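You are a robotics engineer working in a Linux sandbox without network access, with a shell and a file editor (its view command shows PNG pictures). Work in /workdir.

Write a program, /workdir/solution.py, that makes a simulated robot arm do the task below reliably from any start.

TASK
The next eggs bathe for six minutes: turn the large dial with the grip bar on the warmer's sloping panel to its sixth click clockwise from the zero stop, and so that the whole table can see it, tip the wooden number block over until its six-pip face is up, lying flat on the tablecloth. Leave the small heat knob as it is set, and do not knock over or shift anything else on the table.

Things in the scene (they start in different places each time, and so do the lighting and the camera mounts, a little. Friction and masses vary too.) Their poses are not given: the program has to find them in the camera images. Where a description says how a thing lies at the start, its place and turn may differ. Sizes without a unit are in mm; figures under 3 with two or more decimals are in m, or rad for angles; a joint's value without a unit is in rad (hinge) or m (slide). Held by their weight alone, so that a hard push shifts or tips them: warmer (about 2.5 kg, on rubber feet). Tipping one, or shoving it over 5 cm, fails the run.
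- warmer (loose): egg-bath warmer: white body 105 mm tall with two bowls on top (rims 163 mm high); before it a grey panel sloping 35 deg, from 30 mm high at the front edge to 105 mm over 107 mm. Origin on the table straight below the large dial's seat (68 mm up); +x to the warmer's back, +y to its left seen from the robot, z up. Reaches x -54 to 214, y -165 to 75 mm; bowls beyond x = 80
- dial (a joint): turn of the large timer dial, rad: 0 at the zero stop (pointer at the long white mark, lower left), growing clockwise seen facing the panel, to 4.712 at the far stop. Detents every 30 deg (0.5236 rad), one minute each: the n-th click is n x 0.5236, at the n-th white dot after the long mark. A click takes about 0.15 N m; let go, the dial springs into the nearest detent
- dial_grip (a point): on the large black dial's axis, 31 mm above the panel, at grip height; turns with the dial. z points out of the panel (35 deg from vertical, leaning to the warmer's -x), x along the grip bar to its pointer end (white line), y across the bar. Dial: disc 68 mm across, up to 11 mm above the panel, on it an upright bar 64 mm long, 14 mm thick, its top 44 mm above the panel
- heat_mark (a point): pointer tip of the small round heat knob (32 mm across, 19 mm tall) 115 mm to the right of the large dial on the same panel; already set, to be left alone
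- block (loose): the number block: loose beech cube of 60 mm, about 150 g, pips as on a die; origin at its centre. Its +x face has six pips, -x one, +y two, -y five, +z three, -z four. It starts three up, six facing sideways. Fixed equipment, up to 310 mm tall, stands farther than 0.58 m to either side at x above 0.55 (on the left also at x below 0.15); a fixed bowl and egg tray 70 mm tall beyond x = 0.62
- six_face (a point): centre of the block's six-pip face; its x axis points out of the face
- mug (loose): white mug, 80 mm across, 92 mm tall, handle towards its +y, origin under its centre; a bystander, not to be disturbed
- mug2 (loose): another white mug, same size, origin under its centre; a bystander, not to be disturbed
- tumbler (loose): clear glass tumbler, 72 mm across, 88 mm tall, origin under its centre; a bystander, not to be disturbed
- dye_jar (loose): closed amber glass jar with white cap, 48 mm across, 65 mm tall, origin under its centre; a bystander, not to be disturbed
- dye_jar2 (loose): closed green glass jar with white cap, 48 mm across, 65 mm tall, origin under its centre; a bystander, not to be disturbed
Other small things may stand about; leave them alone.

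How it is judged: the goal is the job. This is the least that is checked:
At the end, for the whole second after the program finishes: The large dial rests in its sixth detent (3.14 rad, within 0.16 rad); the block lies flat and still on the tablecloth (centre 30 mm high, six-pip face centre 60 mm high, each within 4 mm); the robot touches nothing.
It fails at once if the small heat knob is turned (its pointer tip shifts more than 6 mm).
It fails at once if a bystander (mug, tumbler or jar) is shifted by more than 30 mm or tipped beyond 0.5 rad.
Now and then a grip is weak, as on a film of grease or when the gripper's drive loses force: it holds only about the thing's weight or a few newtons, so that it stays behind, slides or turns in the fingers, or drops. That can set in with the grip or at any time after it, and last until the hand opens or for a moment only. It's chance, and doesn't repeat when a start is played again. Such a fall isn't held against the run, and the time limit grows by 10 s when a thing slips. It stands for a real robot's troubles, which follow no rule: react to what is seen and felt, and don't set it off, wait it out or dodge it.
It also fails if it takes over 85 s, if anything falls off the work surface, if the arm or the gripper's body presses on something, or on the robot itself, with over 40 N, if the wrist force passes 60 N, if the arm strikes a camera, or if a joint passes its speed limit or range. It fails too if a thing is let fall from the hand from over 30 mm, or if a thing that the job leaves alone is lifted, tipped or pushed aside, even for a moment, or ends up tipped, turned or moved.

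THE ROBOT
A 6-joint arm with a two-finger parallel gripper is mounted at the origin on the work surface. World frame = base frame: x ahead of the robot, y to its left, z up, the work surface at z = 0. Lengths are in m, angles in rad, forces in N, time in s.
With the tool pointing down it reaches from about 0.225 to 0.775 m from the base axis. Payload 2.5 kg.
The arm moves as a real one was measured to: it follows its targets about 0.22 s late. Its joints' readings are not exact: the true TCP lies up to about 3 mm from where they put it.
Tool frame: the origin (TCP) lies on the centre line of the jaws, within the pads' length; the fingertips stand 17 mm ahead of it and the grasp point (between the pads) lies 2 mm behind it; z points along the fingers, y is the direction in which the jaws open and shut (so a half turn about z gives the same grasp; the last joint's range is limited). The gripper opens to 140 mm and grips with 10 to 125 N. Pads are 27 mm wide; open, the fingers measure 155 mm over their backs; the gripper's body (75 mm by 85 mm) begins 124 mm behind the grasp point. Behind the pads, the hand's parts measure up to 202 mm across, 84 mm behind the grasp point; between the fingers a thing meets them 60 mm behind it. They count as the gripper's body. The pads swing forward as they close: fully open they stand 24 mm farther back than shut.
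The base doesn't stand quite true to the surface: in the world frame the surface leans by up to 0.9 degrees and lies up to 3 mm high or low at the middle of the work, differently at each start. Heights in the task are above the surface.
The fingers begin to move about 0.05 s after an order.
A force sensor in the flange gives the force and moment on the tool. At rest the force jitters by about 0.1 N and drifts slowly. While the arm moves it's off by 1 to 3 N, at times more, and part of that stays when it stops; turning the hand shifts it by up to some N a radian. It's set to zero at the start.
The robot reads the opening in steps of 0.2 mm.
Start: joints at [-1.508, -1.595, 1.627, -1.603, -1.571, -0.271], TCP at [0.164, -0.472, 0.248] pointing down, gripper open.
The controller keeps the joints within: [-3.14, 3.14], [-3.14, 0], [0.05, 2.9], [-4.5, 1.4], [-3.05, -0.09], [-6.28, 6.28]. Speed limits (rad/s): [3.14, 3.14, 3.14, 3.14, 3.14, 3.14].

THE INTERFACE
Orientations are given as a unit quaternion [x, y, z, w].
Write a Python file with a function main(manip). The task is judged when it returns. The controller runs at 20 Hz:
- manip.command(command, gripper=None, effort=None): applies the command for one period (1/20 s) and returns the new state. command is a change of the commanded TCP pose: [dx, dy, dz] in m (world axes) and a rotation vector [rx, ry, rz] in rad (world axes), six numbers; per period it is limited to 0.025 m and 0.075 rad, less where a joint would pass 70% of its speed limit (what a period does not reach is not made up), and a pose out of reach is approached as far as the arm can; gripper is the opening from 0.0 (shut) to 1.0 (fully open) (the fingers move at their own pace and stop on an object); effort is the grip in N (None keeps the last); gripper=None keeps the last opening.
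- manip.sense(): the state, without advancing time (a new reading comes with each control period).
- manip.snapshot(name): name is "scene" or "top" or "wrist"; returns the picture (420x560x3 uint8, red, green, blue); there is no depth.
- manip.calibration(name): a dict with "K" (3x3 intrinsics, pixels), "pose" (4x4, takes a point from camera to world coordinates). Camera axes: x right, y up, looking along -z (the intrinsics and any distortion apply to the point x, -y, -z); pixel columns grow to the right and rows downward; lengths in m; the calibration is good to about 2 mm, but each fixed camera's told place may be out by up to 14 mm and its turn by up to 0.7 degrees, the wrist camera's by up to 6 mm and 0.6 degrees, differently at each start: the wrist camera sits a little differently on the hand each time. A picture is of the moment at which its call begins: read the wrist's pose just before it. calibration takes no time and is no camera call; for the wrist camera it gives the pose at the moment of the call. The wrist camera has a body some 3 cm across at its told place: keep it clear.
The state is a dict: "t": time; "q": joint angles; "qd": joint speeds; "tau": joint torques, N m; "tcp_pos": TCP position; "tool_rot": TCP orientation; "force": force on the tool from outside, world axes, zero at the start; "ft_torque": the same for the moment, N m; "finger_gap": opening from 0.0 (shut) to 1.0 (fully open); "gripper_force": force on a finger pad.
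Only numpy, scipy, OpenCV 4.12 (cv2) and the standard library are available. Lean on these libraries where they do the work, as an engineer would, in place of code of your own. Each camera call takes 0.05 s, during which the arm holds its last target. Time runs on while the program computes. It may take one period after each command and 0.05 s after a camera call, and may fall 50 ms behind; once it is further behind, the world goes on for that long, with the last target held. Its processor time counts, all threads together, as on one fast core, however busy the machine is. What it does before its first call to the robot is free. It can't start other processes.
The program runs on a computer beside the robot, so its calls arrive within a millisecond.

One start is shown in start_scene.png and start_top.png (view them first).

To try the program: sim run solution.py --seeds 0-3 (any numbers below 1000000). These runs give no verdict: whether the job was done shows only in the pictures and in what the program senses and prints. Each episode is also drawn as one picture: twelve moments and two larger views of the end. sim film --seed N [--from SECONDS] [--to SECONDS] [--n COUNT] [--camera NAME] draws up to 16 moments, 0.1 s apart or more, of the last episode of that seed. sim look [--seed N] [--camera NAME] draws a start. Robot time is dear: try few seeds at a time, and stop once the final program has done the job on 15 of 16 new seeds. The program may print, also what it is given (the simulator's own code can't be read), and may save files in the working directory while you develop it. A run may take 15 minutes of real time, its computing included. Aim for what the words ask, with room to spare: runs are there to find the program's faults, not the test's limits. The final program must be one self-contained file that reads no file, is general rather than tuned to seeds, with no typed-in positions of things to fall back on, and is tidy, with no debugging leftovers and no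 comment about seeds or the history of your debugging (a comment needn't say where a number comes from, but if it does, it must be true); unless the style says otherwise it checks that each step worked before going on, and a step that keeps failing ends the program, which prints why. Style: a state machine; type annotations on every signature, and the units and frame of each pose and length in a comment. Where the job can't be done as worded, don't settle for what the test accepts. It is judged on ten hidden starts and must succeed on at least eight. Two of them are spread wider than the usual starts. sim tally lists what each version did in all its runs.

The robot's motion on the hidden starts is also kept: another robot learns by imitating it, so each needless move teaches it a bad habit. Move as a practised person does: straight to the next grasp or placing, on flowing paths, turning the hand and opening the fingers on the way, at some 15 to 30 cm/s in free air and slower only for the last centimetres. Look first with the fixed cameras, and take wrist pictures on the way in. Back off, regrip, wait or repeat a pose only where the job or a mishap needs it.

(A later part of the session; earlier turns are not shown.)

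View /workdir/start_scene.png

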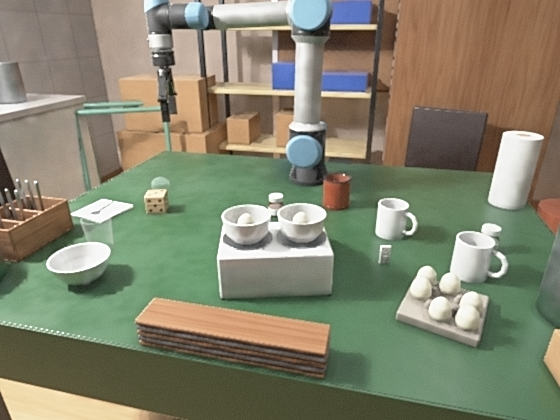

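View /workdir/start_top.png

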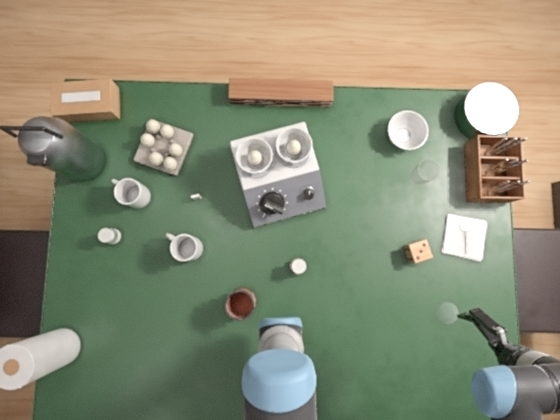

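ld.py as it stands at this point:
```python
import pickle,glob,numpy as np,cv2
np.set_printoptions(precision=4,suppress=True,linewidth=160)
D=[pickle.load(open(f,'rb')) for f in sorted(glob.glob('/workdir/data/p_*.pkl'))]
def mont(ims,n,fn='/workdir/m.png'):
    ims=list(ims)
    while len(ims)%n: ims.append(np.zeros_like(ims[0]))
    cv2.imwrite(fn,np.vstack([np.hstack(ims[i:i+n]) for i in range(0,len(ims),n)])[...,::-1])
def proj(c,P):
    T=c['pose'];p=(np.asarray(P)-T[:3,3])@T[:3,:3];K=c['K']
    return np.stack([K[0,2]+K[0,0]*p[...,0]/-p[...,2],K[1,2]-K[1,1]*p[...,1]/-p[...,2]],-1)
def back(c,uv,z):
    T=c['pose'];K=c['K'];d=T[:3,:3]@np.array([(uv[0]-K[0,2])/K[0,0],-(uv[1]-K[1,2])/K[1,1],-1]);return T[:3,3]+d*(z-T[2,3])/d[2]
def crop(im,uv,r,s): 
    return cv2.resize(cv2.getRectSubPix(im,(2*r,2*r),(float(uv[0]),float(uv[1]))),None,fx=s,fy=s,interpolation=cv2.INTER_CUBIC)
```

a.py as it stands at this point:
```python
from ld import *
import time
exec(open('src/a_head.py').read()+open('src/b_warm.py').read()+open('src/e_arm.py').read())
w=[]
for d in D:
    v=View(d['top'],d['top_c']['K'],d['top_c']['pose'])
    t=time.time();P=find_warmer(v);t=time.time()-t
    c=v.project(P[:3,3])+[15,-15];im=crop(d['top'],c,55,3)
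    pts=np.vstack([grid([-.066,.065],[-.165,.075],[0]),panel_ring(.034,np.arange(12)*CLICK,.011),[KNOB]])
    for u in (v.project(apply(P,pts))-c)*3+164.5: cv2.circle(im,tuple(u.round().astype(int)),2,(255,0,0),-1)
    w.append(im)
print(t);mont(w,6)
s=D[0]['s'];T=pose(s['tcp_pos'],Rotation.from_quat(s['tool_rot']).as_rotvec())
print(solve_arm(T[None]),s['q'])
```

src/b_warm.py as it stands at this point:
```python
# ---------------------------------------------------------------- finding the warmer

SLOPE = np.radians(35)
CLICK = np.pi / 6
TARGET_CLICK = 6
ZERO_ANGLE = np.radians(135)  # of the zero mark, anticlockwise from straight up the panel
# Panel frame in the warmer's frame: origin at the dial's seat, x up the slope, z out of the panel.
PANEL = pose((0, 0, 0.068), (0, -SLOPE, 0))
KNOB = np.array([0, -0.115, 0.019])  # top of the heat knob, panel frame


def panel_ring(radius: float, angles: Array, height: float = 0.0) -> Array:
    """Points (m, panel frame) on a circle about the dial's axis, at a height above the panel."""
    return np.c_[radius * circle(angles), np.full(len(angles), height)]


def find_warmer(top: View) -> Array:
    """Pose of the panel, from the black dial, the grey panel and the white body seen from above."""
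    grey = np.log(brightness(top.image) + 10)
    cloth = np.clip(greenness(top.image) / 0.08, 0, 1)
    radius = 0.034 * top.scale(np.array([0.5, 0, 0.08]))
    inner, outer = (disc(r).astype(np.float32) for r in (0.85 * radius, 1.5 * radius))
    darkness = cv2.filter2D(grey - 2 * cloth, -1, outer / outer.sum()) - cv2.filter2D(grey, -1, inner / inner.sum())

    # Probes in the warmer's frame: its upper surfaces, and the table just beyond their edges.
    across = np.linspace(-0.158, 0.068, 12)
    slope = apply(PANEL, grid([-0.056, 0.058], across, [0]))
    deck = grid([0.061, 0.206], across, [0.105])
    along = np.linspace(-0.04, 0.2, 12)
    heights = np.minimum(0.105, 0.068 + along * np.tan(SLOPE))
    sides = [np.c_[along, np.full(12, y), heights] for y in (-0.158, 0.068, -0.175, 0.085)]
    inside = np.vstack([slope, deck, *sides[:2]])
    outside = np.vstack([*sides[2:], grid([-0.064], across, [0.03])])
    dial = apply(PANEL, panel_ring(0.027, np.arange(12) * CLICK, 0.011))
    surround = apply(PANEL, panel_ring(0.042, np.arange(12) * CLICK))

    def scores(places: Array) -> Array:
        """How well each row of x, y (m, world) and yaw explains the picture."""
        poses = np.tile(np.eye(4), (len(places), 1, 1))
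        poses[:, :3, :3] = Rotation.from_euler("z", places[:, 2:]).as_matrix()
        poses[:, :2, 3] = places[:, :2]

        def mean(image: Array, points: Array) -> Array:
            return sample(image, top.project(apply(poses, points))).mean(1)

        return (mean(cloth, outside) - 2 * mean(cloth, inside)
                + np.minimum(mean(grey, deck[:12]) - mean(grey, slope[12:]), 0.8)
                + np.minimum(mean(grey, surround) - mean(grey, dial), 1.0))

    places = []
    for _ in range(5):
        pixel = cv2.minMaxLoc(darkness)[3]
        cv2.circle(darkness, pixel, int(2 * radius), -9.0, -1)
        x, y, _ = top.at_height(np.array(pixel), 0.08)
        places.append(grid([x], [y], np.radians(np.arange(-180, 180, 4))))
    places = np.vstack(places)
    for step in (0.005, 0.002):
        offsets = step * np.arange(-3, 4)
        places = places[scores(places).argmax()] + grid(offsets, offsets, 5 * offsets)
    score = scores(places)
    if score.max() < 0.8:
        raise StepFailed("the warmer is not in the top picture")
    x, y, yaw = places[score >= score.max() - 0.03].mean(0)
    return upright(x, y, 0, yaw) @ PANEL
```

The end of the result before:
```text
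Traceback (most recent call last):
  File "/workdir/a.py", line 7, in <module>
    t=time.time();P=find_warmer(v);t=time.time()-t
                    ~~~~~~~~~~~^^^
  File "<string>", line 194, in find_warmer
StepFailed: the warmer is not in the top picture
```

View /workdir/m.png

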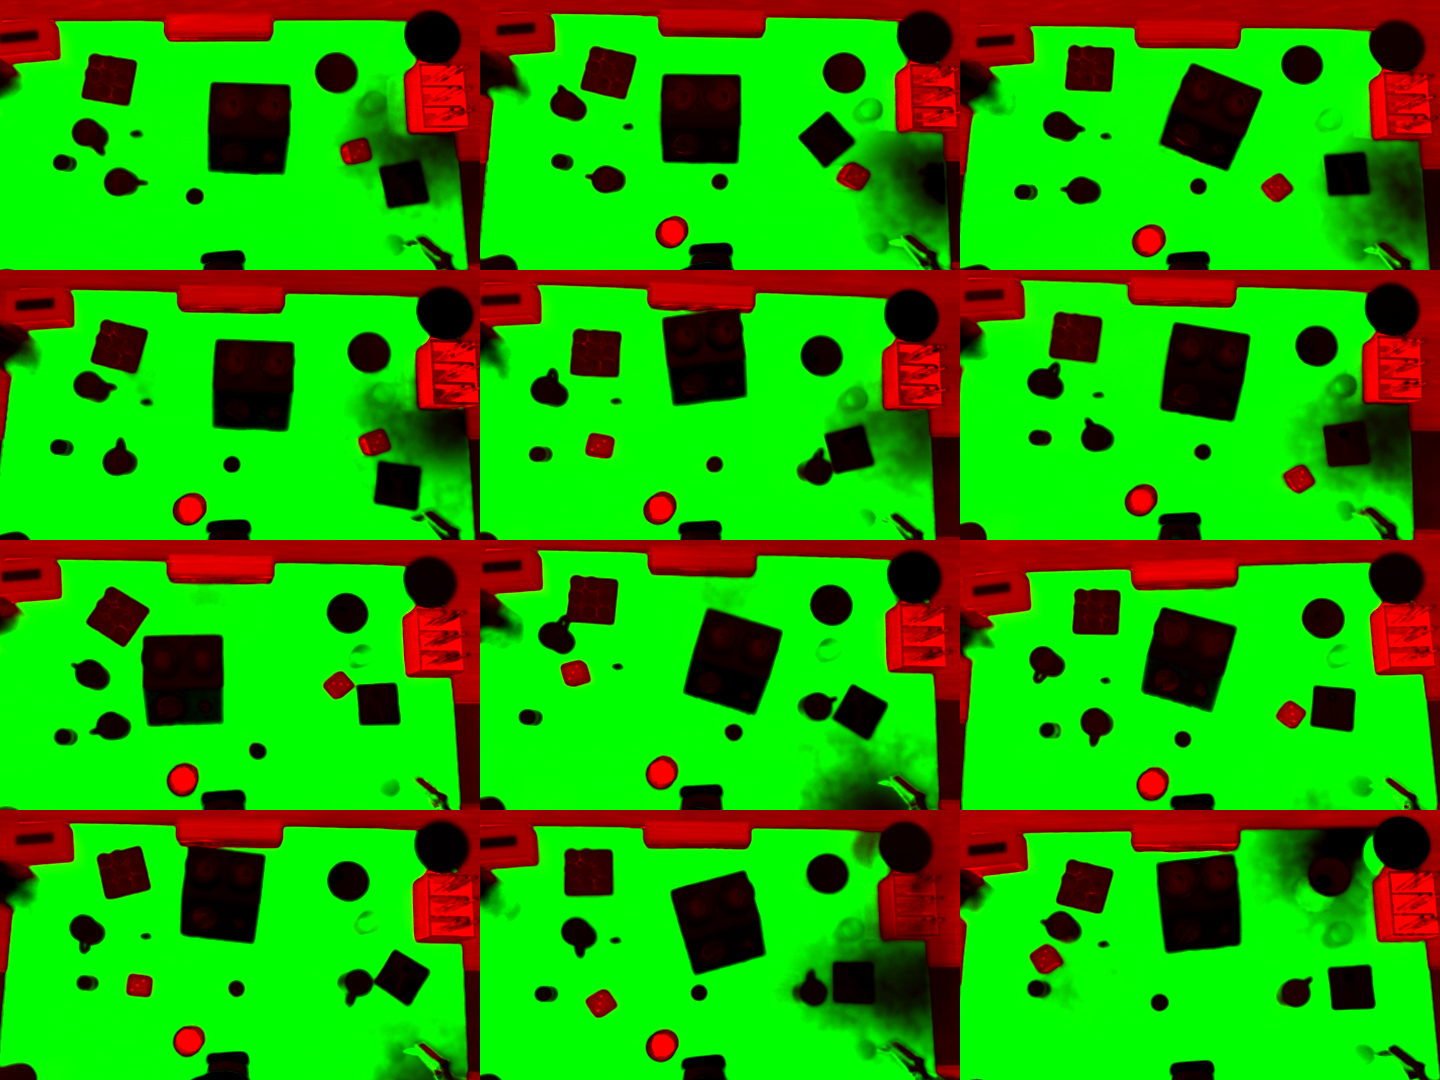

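```bash
cd /workdir; python3 - <<'E'
s=open('src/b_warm.py').read()
s=s.replace('''
    # Probes in the warmer''','''    darkness[work_area(top) == 0] = -9.0

    # Probes in the warmer''').replace("range(5):\n        pixel","range(8):\n        pixel")
open('src/b_warm.py','w').write(s)
s=open('src/a_head.py').read()
s+='''
def work_area(top: View) -> Array:
    """Mask of the part of the top picture that shows table ahead of the robot and in its reach."""
    arc = circle(np.radians(np.linspace(-75, 75, 21)))
    border = np.vstack([0.8 * arc, 0.22 * arc[::-1]])
    mask = np.zeros(top.image.shape[:2], np.uint8)
    return cv2.fillPoly(mask, [top.project(np.c_[border, np.full(len(border), 0.06)]).astype(np.int32)], 1)

'''
open('src/a_head.py','w').write(s)
E
sed -i 's/^    if score.max() < 0.8:/    if score.max() < 0.8:/' src/b_warm.py; python3 a.py
```

View /workdir/m.png

```text
0.03815650939941406
(array([[-1.5069, -1.5938,  1.6264, -1.6034, -1.5708, -0.2699]]), array([[[ 0.    ,  0.    ,  0.1625],
        [-0.0006,  0.0098,  0.5874],
        [ 0.0244, -0.3814,  0.5746],
        [ 0.1575, -0.3729,  0.5746],
        [ 0.1638, -0.4724,  0.5746]]])) [-1.5083 -1.5945  1.6272 -1.6035 -1.5708 -0.2713]
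```

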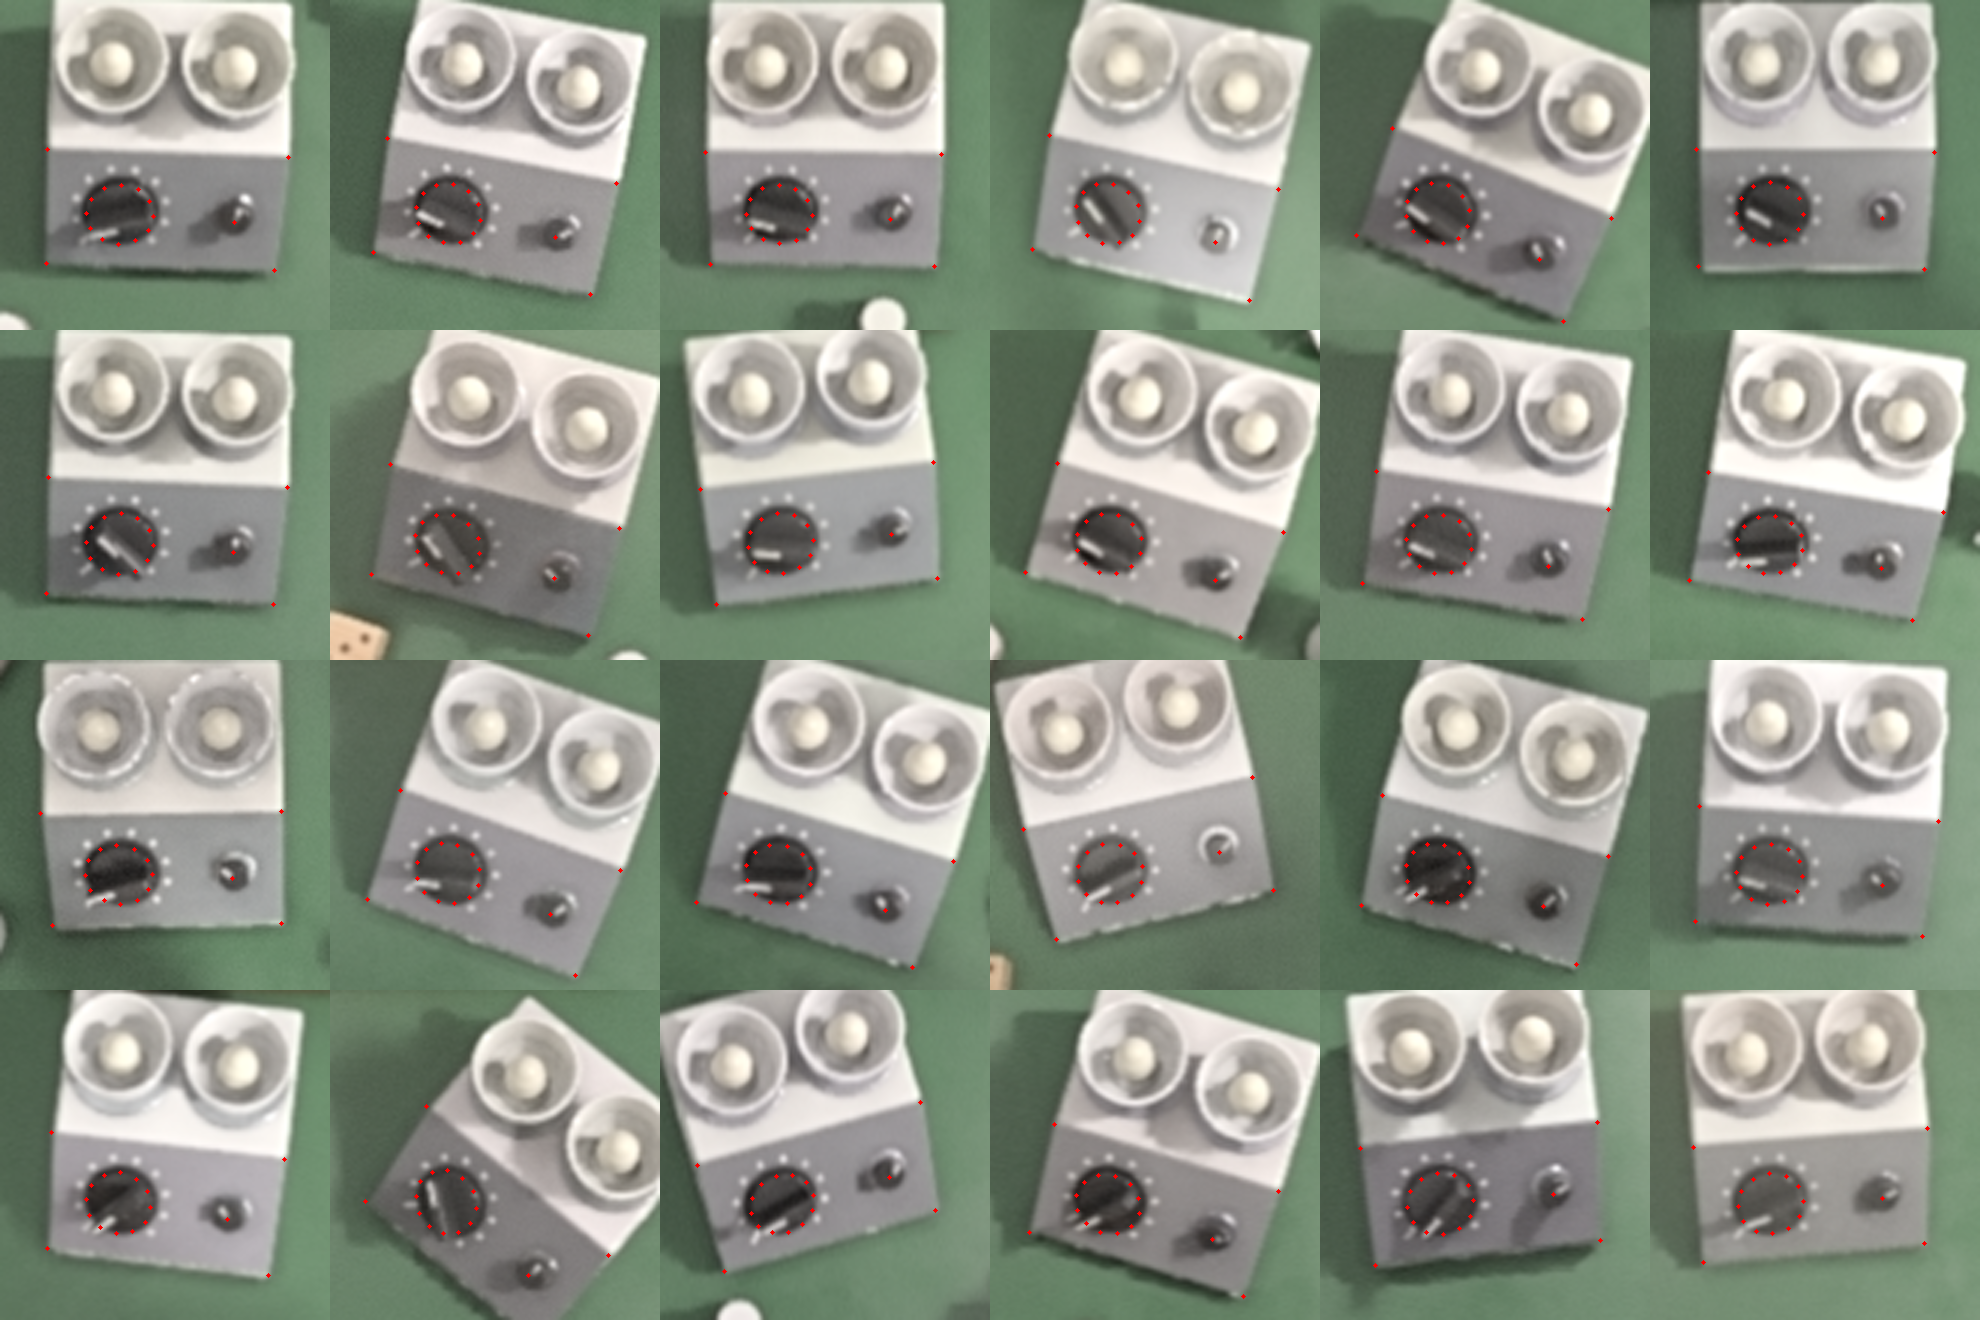

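```bash
cd /workdir; sed -i 's/^LINKS = .*#/LINKS = (0.163, 0.425, 0.392, 0.134, 0.1)  #/; s/^WRIST_TO_TCP = .*/WRIST_TO_TCP = 0.327/' src/e_arm.py
cat > p2body.py <<'E'
import pickle,time
def main(manip):
    s=manip.sense()
    def tool(s): return pose(s['tcp_pos'],Rotation.from_quat(s['tool_rot']).as_rotvec())
    log=[];pics=[]
    def snap(n,tag):
        c=manip.calibration(n);s=manip.sense();v=dict(image=manip.snapshot(n),K=c['K'],camera=c['pose'],s=s,tag=tag,n=n);pics.append(v);return View(v['image'],v['K'],v['camera'])
    top=snap('top','0');snap('wrist','0');P=find_warmer(top)
    st=dict(lead=tool(s),sent=tool(s));trail=deque([tool(s)]*7,7)
    def step(g):
        trail.append(st['lead']);M=np.mean(trail,0);u,_,vt=np.linalg.svd(M[:3,:3]);M[:3,:3]=u@vt
        s=manip.command(difference(st['sent'],M),g);st['sent']=M;log.append((M,s))
    def go(G,v,g,shots=(),tag=''):
        d=difference(st['lead'],G);n=int(np.ceil(max(np.linalg.norm(d[:3])/v,np.linalg.norm(d[3:])/1.2)/.05))
        for i in range(n):
            st['lead']=advanced(st['lead'],d/n);step(g)
            if i-n in shots: snap('wrist',tag+'m')
    def rest(g,tag):
        for i in range(16): step(g)
        snap('wrist',tag)
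    h=cv2.cvtColor(top.image,cv2.COLOR_RGB2HSV)
    m=((h[...,0]>8)&(h[...,0]<26)&(h[...,1]>50)&(h[...,2]>100)).astype(np.uint8)
    m[:150]=0;m[300:]=0;m[:,:90]=0;m[:,460:]=0
    n,l,ss,c=cv2.connectedComponentsWithStats(m);k=1+np.argmax(ss[1:,4]);B=top.at_height(c[k],.045)
    G=upright(B[0],B[1],.03,np.radians(107))@pose(rotvec=(0,np.pi/4,0))@pose(rotvec=(0,np.pi,0))
    go(backed(G,.16),.25,.65,(-1,),'b');go(backed(G,.08),.15,.65,(-5,-1),'b');rest(.65,'b');go(backed(G,.2),.25,.65)
    G=P@pose((0,0,.037),(0,0,ZERO_ANGLE))@pose(rotvec=(np.pi,0,0))
    go(backed(G,.13),.25,.35,(-1,),'d');go(backed(G,.05),.12,.35,(-8,-1),'d');rest(.35,'d')
    go(backed(G,.05)@pose(rotvec=(0,0,np.pi/2)),.1,.35,(-8,),'d');rest(.35,'d');go(backed(G,.05)@pose(rotvec=(0,0,np.pi)),.1,.35);rest(.35,'d');rest(0.1,'d');rest(0.,'d')
    pickle.dump((P,B,log,pics),open('/workdir/data/q_%d.pkl'%time.time_ns(),'wb'))
E
cat src/a_head.py src/b_warm.py src/e_arm.py p2body.py > probe2.py; sim run probe2.py --seeds 0-0
cat > a.py <<'E'
from ld import *
exec(open('src/a_head.py').read()+open('src/b_warm.py').read()+open('src/e_arm.py').read())
P,B,log,pics=pickle.load(open(sorted(glob.glob('data/q_*'))[-1],'rb'))
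mont([p['image'] for p in pics[2:]],4)
for M,s in log[::5]:
    T=pose(s['tcp_pos'],Rotation.from_quat(s['tool_rot']).as_rotvec())
    print('%.2f'%s['t'],difference(M,T)*1000,s['force'].round(1),s['ft_torque'].round(2),round(s['finger_gap'],3),np.abs(solve_arm(T[None])[0]-s['q']).max().round(4))
E
python3 a.py
```

View /workdir/m.png

```text
seed 0: ran (15.3 s)
  peaks (forces smoothed over 0.04 s; joint_speed as a share of its limit): {'wrist_N': 1.12, 'joint_speed': 0.42}
seed 0 drawn, picture: /workdir/pics/film_25_0.png
1 run
0.15 [-1.425  -0.8259  0.5003  3.5556  1.1596  0.1674] [-0.   0.1 -0.1] [ 0.01  0.01 -0.  ] 1.0 0.0003
0.40 [-23.2906 -13.7195   8.0883  57.4713  19.0286   2.3168] [-1.2 -0.8  0.6] [-0.07  0.09 -0.01] 0.65 0.0003
0.65 [-40.1451 -24.27    14.0733  99.5914  34.7602   3.9581] [-0.8  0.5 -0.4] [ 0.14  0.11 -0.01] 0.65 0.0003
0.90 [-42.3872 -26.2058  14.7372 105.566   38.8646   4.3621] [-0.6 -0.8 -2.1] [ 0.42  0.15 -0.  ] 0.65 0.0004
1.15 [-42.5811 -26.7442  14.4494 106.3034  40.5747   4.5697] [ 0.4 -1.  -3. ] [ 0.64  0.22 -0.01] 0.65 0.0004
1.40 [-42.572  -27.1496  14.1623 106.6101  41.667    4.6391] [ 0.2  0.1 -4.3] [ 0.9   0.32 -0.01] 0.65 0.0004
1.70 [-31.9549 -20.3567  11.1185  80.661   32.9712   3.5412] [ 1.2 -1.5 -5.7] [1.28 0.31 0.06] 0.65 0.0004
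1.95 [-21.2001  -0.5151  18.2031  45.4674  17.8158   2.4123] [ 2.  -1.5 -5.7] [1.37 0.41 0.03] 0.65 0.0004
2.25 [-6.98   17.3263 20.0017  4.5621  1.8035  0.6698] [ 0.9 -2.2 -4.9] [ 1.38  0.45 -0.  ] 0.65 0.0004
2.55 [-3.3183 10.9656 11.6595  0.4847  0.2657 -0.0178] [ 1.1 -2.9 -5.7] [ 1.37  0.46 -0.01] 0.65 0.0004
2.80 [-0.6177  1.9332  2.0299  0.177   0.1817 -0.1468] [ 1.3 -2.9 -6. ] [ 1.35  0.46 -0.02] 0.65 0.0004
3.05 [-0.0779  0.2202  0.2055  0.0491  0.0639 -0.0326] [ 1.5 -2.6 -5.7] [ 1.37  0.45 -0.  ] 0.65 0.0004
3.35 [  3.0681 -10.209  -10.8098   0.2071   0.2672  -0.1147] [ 1.1 -3.7 -5.9] [ 1.36  0.47 -0.03] 0.65 0.0004
3.60 [  9.2725 -29.7682 -31.2113   0.6007   0.6885  -0.3769] [ 0.6 -3.8 -7.5] [ 1.37  0.48 -0.03] 0.65 0.0004
3.85 [  9.8424 -30.6544 -25.9446 -32.7234  29.0573  59.2138] [ 1.4 -3.3 -5.4] [ 1.33  0.46 -0.04] 0.401 0.0004
4.10 [  7.193  -24.0781  -8.2219 -95.3668  82.6801 173.9417] [ 2.2 -3.5 -5. ] [ 1.3   0.38 -0.  ] 0.35 0.0004
4.35 [   6.476   -22.6526   -3.9997 -111.0079   94.5422  203.6233] [ 4.1 -4.4 -4.9] [1.16 0.19 0.04] 0.35 0.0004
4.60 [   6.0309  -22.5682   -3.4198 -114.213    95.8467  207.0559] [ 6.2 -4.1 -2.4] [0.91 0.05 0.09] 0.35 0.0004
4.85 [   5.5531  -22.4961   -3.3294 -115.4852   96.4032  206.6404] [ 7.2 -7.1 -1.5] [ 0.64 -0.02  0.09] 0.35 0.0004
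5.10 [   5.153   -22.3985   -3.3038 -116.1461   97.0316  205.6146] [ 6.6 -8.1 -0.4] [ 0.34 -0.03  0.08] 0.35 0.0004
5.35 [   4.8862  -22.2882   -3.259  -116.5075   97.7159  204.5837] [  7.8 -10.5   2.6] [0.04 0.04 0.06] 0.35 0.0004
5.60 [   4.7496  -22.1848   -3.1308 -116.7331   98.341   203.6356] [  6.6 -12.6   2.7] [-0.19  0.2   0.02] 0.35 0.0004
5.85 [   4.702   -22.1058   -2.9174 -116.92     98.9321  202.7524] [  5.9 -15.3   2.3] [-0.4   0.4  -0.04] 0.35 0.0004
6.10 [   4.7163  -22.0268   -2.6487 -117.1271   99.5345  201.927 ] [  4.  -16.2   3. ] [-0.53  0.65 -0.11] 0.35 0.0005
6.40 [ -1.0966 -13.5118   4.4553 -73.6011  62.1135 125.1162] [  1.1 -18.3   1.8] [-0.58  0.93 -0.18] 0.35 6.2834
6.70 [ -9.6712  -1.7883  14.4499 -11.9705   9.561   19.0545] [  0.9 -17.9   2. ] [-0.52  1.08 -0.19] 0.35 6.2834
6.95 [-13.2578  -0.0454  19.6187  -1.6205   1.0463   2.2478] [ -0.5 -18.5   2.3] [-0.57  1.1  -0.23] 0.35 6.2834
7.25 [-7.2879  0.0791 10.7308 -0.0017  0.3083  0.2234] [  0.1 -18.4   0.6] [-0.56  1.08 -0.22] 0.35 6.2834
7.50 [-1.321   0.0282  1.7848  0.2394  0.3961  0.071 ] [  0.6 -18.4   1.6] [-0.55  1.07 -0.21] 0.35 6.2834
7.75 [-0.1555  0.0112  0.1895  0.0649  0.0862  0.0086] [  0.4 -17.9   1.3] [-0.55  1.07 -0.21] 0.35 6.2833
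8.05 [ -0.0091  -0.0009   0.0122 -41.8019   1.9891  59.769 ] [  0.5 -17.6   1.3] [-0.54  1.06 -0.21] 0.35 6.2833
8.30 [  -0.0024    0.0055   -0.0041 -121.6344    5.7675  173.9343] [ -0.8 -18.7   1.1] [-0.56  1.14 -0.21] 0.35 6.2833
8.55 [   0.0003    0.0047   -0.0037 -141.2834    6.6937  202.0108] [ -3.2 -18.4  -0.6] [-0.55  1.22 -0.21] 0.35 6.2833
8.80 [   0.       -0.0006   -0.0037 -143.6737    6.8077  205.4165] [ -4.7 -17.4  -2.2] [-0.53  1.29 -0.19] 0.35 6.2833
9.10 [   0.0039   -0.0032    0.0035 -131.4757    6.2205  187.9648] [ -7.4 -15.9  -3.6] [-0.48  1.39 -0.16] 0.35 6.2833
9.35 [   0.002     0.0035    0.0005 -128.441     6.0857  183.6494] [ -7.5 -14.   -4.7] [-0.42  1.42 -0.14] 0.35 6.2833
9.60 [  0.0041   0.0021   0.0035 -47.6859   2.2524  68.1792] [ -8.7 -12.6  -4.1] [-0.36  1.47 -0.12] 0.35 6.2833
9.85 [ 0.     -0.0006 -0.0037 -6.359   0.306   9.0901] [ -8.8 -11.5  -4.4] [-0.33  1.45 -0.11] 0.35 6.2833
10.15 [ 0.0039 -0.0032  0.0035 -5.2131  0.2414  7.4421] [ -9.1 -11.5  -4.6] [-0.33  1.46 -0.1 ] 0.35 6.2833
10.40 [  0.0039  -0.0032   0.0035 -77.1285   3.6469 110.2624] [ -9.4 -10.5  -4.9] [-0.32  1.47 -0.09] 0.35 6.2833
10.65 [   0.       -0.0006   -0.0037 -134.1969    6.359   191.8671] [-8.8 -9.6 -4.6] [-0.26  1.47 -0.08] 0.35 6.2833
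10.90 [   0.0039   -0.0032    0.0035 -142.8583    6.7595  204.239 ] [-8.3 -6.8 -5.3] [-0.16  1.45 -0.04] 0.35 6.2833
11.15 [   0.0041    0.0021    0.0035 -143.8531    6.8058  205.6732] [-8.5 -4.  -5. ] [-0.09  1.42 -0.02] 0.35 6.2833
11.40 [  -0.2431   -0.3132    0.0194 -143.7849    6.6531  206.3644] [-5.9 -1.7 -3.7] [0.06 1.29 0.07] 0.35 6.2834
11.65 [-15.4384 -17.7086  -0.3204 -95.2081  -1.1769 168.9711] [-4.  -0.8 -1.6] [-0.04  1.28 -0.01] 0.35 6.2834
11.90 [-30.1552 -32.228   -0.0271 -11.4901 -16.0766  72.6957] [-2.9 -0.5 -1.8] [-0.04  1.29 -0.  ] 0.35 6.2835
12.15 [-33.1031 -34.7984   0.034    8.2598 -20.3138  49.931 ] [-2.8  0.1 -1.5] [-0.02  1.26  0.03] 0.35 6.2835
12.45 [-33.4634 -35.057    0.0142  10.8594 -20.8261  47.1584] [-3.4  0.4 -1.4] [-0.01  1.25  0.03] 0.19 6.2835
12.70 [-33.4867 -35.075    0.0174  11.023  -20.8669  46.9755] [-3.1  0.6 -1.5] [-0.02  1.24  0.04] 0.1 6.2835
12.95 [-33.4867 -35.0754   0.0193  11.0456 -20.8773  46.9611] [-3.4  0.5 -1.6] [-0.01  1.26  0.04] 0.1 6.2835
13.25 [-33.4883 -35.0733   0.0167  11.0552 -20.87    46.961 ] [-3.3  0.5 -1.3] [-0.01  1.26  0.04] 0.029 6.2835
13.50 [-33.4906 -35.076    0.0151  11.0485 -20.8613  46.9561] [-3.1  0.4 -1.5] [-0.01  1.26  0.04] 0.0 6.2835
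13.75 [-33.4906 -35.076    0.0151  11.0485 -20.8613  46.9561] [-3.5  0.5 -1.3] [-0.02  1.25  0.04] 0.0 6.2835
```

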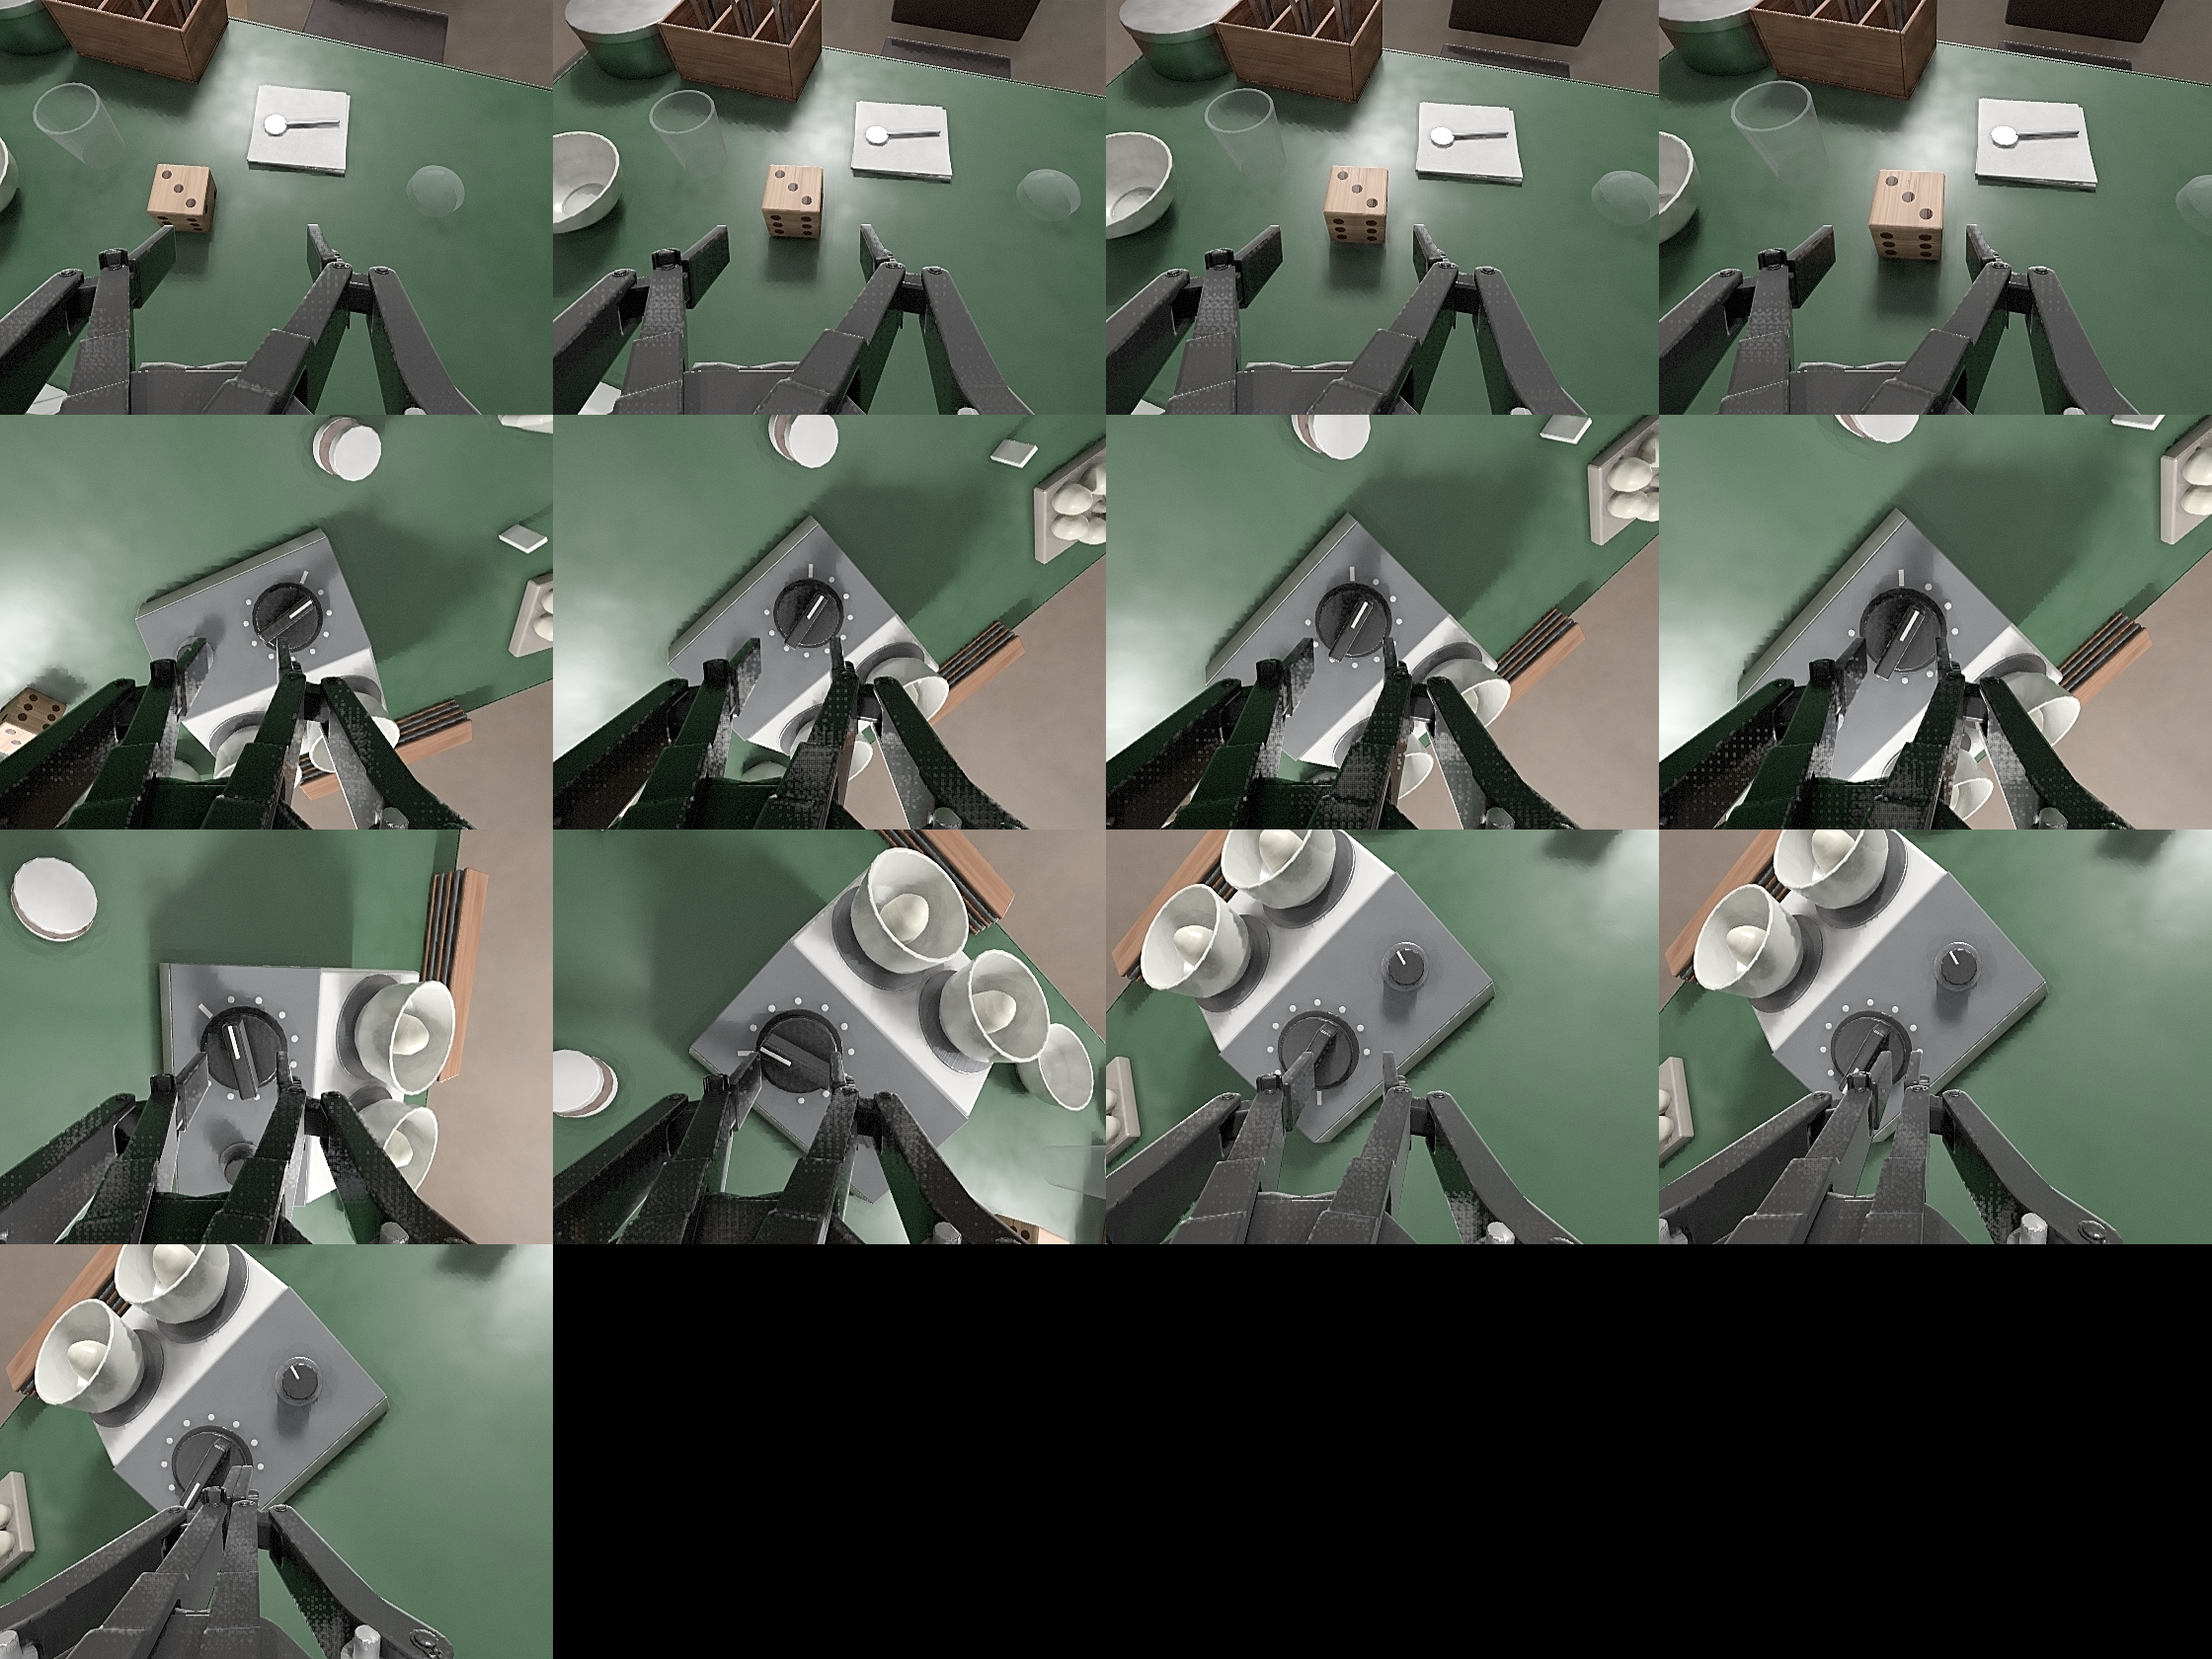

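```bash
cd /workdir; cat > a.py <<'E'
from ld import *
exec(open('src/a_head.py').read()+open('src/b_warm.py').read()+open('src/e_arm.py').read())
P,B,log,pics=pickle.load(open(sorted(glob.glob('data/q_*'))[-1],'rb'))
print(np.array([s['q'] for M,s in log[::20]]))
Rs=Rotation.from_quat([s['tool_rot'] for M,s in log]).as_matrix();F=np.array([s['force'] for M,s in log])
A=(Rs-Rs[0]).reshape(-1,3);b=np.linalg.lstsq(A,F.ravel())[0];r=F-(A@b).reshape(-1,3);print(b,r.std(0));print(r[::10].T.round(1))
A=np.concatenate([Rs,np.tile(np.eye(3),(len(Rs),1,1))],2).reshape(-1,6);b=np.linalg.lstsq(A,F.ravel())[0];r=F-(A@b).reshape(-1,3);print(b,r.std(0));print(r[::10].T.round(1))
o=[]
def rect(v,T,half,n=480):
    g=grid(np.linspace(half,-half,n),np.linspace(half,-half,n),[0]);return sample(v.image,v.project(apply(T,g)).reshape(n,n,2))
V=[View(p['image'],p['K'],p['camera']) for p in pics]
for v in V[6:12]+V[13:15]: o.append(rect(v,P,.08))
mont(o+[crop(v.image,v.project(np.array([B[0],B[1],.03])),60,4) for v in V[2:6]],4)
print([p['s']['t'] for p in pics])
E
python3 a.py
```

View /workdir/m.png

```text
[[-1.5083 -1.5945  1.6272 -1.6035 -1.5708 -0.2713]
 [-1.1646 -1.8168  2.0859 -2.1955 -1.6108  0.0806]
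 [-0.5746 -1.4528  2.2901 -3.0566 -2.0408  0.5381]
 [-0.6204 -1.323   2.2697 -3.188  -2.0154  0.4965]
 [-0.442  -1.675   2.1865 -2.512  -2.0715  1.1121]
 [-0.5379 -1.8673  2.0975 -2.0463 -1.6724  2.1861]
 [-0.7225 -2.3223  2.408  -2.093  -1.238   3.1548]
 [-0.5933 -2.1298  2.5663 -2.5461 -1.2683  3.4651]
 [-0.59   -2.1203  2.5684 -2.559  -1.2701  3.8615]
 [-0.59   -2.1203  2.5684 -2.559  -1.2701  4.9557]
 [-0.59   -2.1203  2.5684 -2.559  -1.2701  5.2701]
 [-0.7304 -2.2061  2.5882 -2.4421 -1.182   6.2598]
 [-0.9001 -2.317   2.6085 -2.2816 -1.0836  6.2781]
 [-0.9001 -2.317   2.6085 -2.2815 -1.0836  6.2781]]
[-8.2088 -4.7631  0.6458] [0.5096 0.5614 0.5065]
[[-0.  -0.9  0.1  0.3 -0.3  0.1 -0.1  0.1  0.   0.2  0.3  0.3 -0.5 -0.7  0.4  0.5 -0.2 -0.4  0.2 -0.1  0.4 -0.7  0.7  0.6  0.3  0.1 -0.1]
 [ 0.1  0.6 -0.2  0.5  0.6 -0.1 -0.8 -0.5 -1.1 -1.1 -0.1 -0.3 -0.2  0.1  0.2  1.   0.3  0.2 -0.4 -0.1 -0.4  0.2 -0.1  0.2  0.7  0.6  0.6]
 [-0.1  0.5 -0.1 -0.9  0.7 -0.3 -0.2  0.2 -1.1 -0.7  0.9 -0.5 -0.3  0.8  0.1 -0.1  0.  -0.1  0.9  0.6  0.7 -0.5  0.7 -0.3 -0.3 -0.1 -0.1]]
[-8.3218 -4.7577  1.2041 -2.1097 -9.197   1.0727] [0.4891 0.5562 0.5   ]
[[ 0.3 -0.6  0.4  0.5 -0.1  0.3  0.1  0.3  0.2  0.3  0.4  0.3 -0.5 -0.8  0.4  0.4 -0.3 -0.4  0.3 -0.   0.4 -0.6  0.8  0.6  0.3  0.2 -0.1]
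 [-0.1  0.5 -0.2  0.6  0.8  0.1 -0.7 -0.4 -1.  -1.1 -0.2 -0.4 -0.2  0.   0.2  1.   0.3  0.2 -0.4 -0.1 -0.4  0.1 -0.3 -0.   0.5  0.4  0.4]
 [ 0.1  0.6  0.  -0.8  0.8 -0.3 -0.2  0.2 -1.  -0.6  1.  -0.4 -0.3  0.7  0.1 -0.2  0.  -0.   1.   0.6  0.8 -0.4  0.8 -0.2 -0.2  0.  -0.1]]
[0.0, 0.05, 1.6, 2.0, 2.25, 3.1, 6.15, 6.55, 6.95, 7.8, 8.85, 10.05, 12.25, 13.1, 13.95]
```

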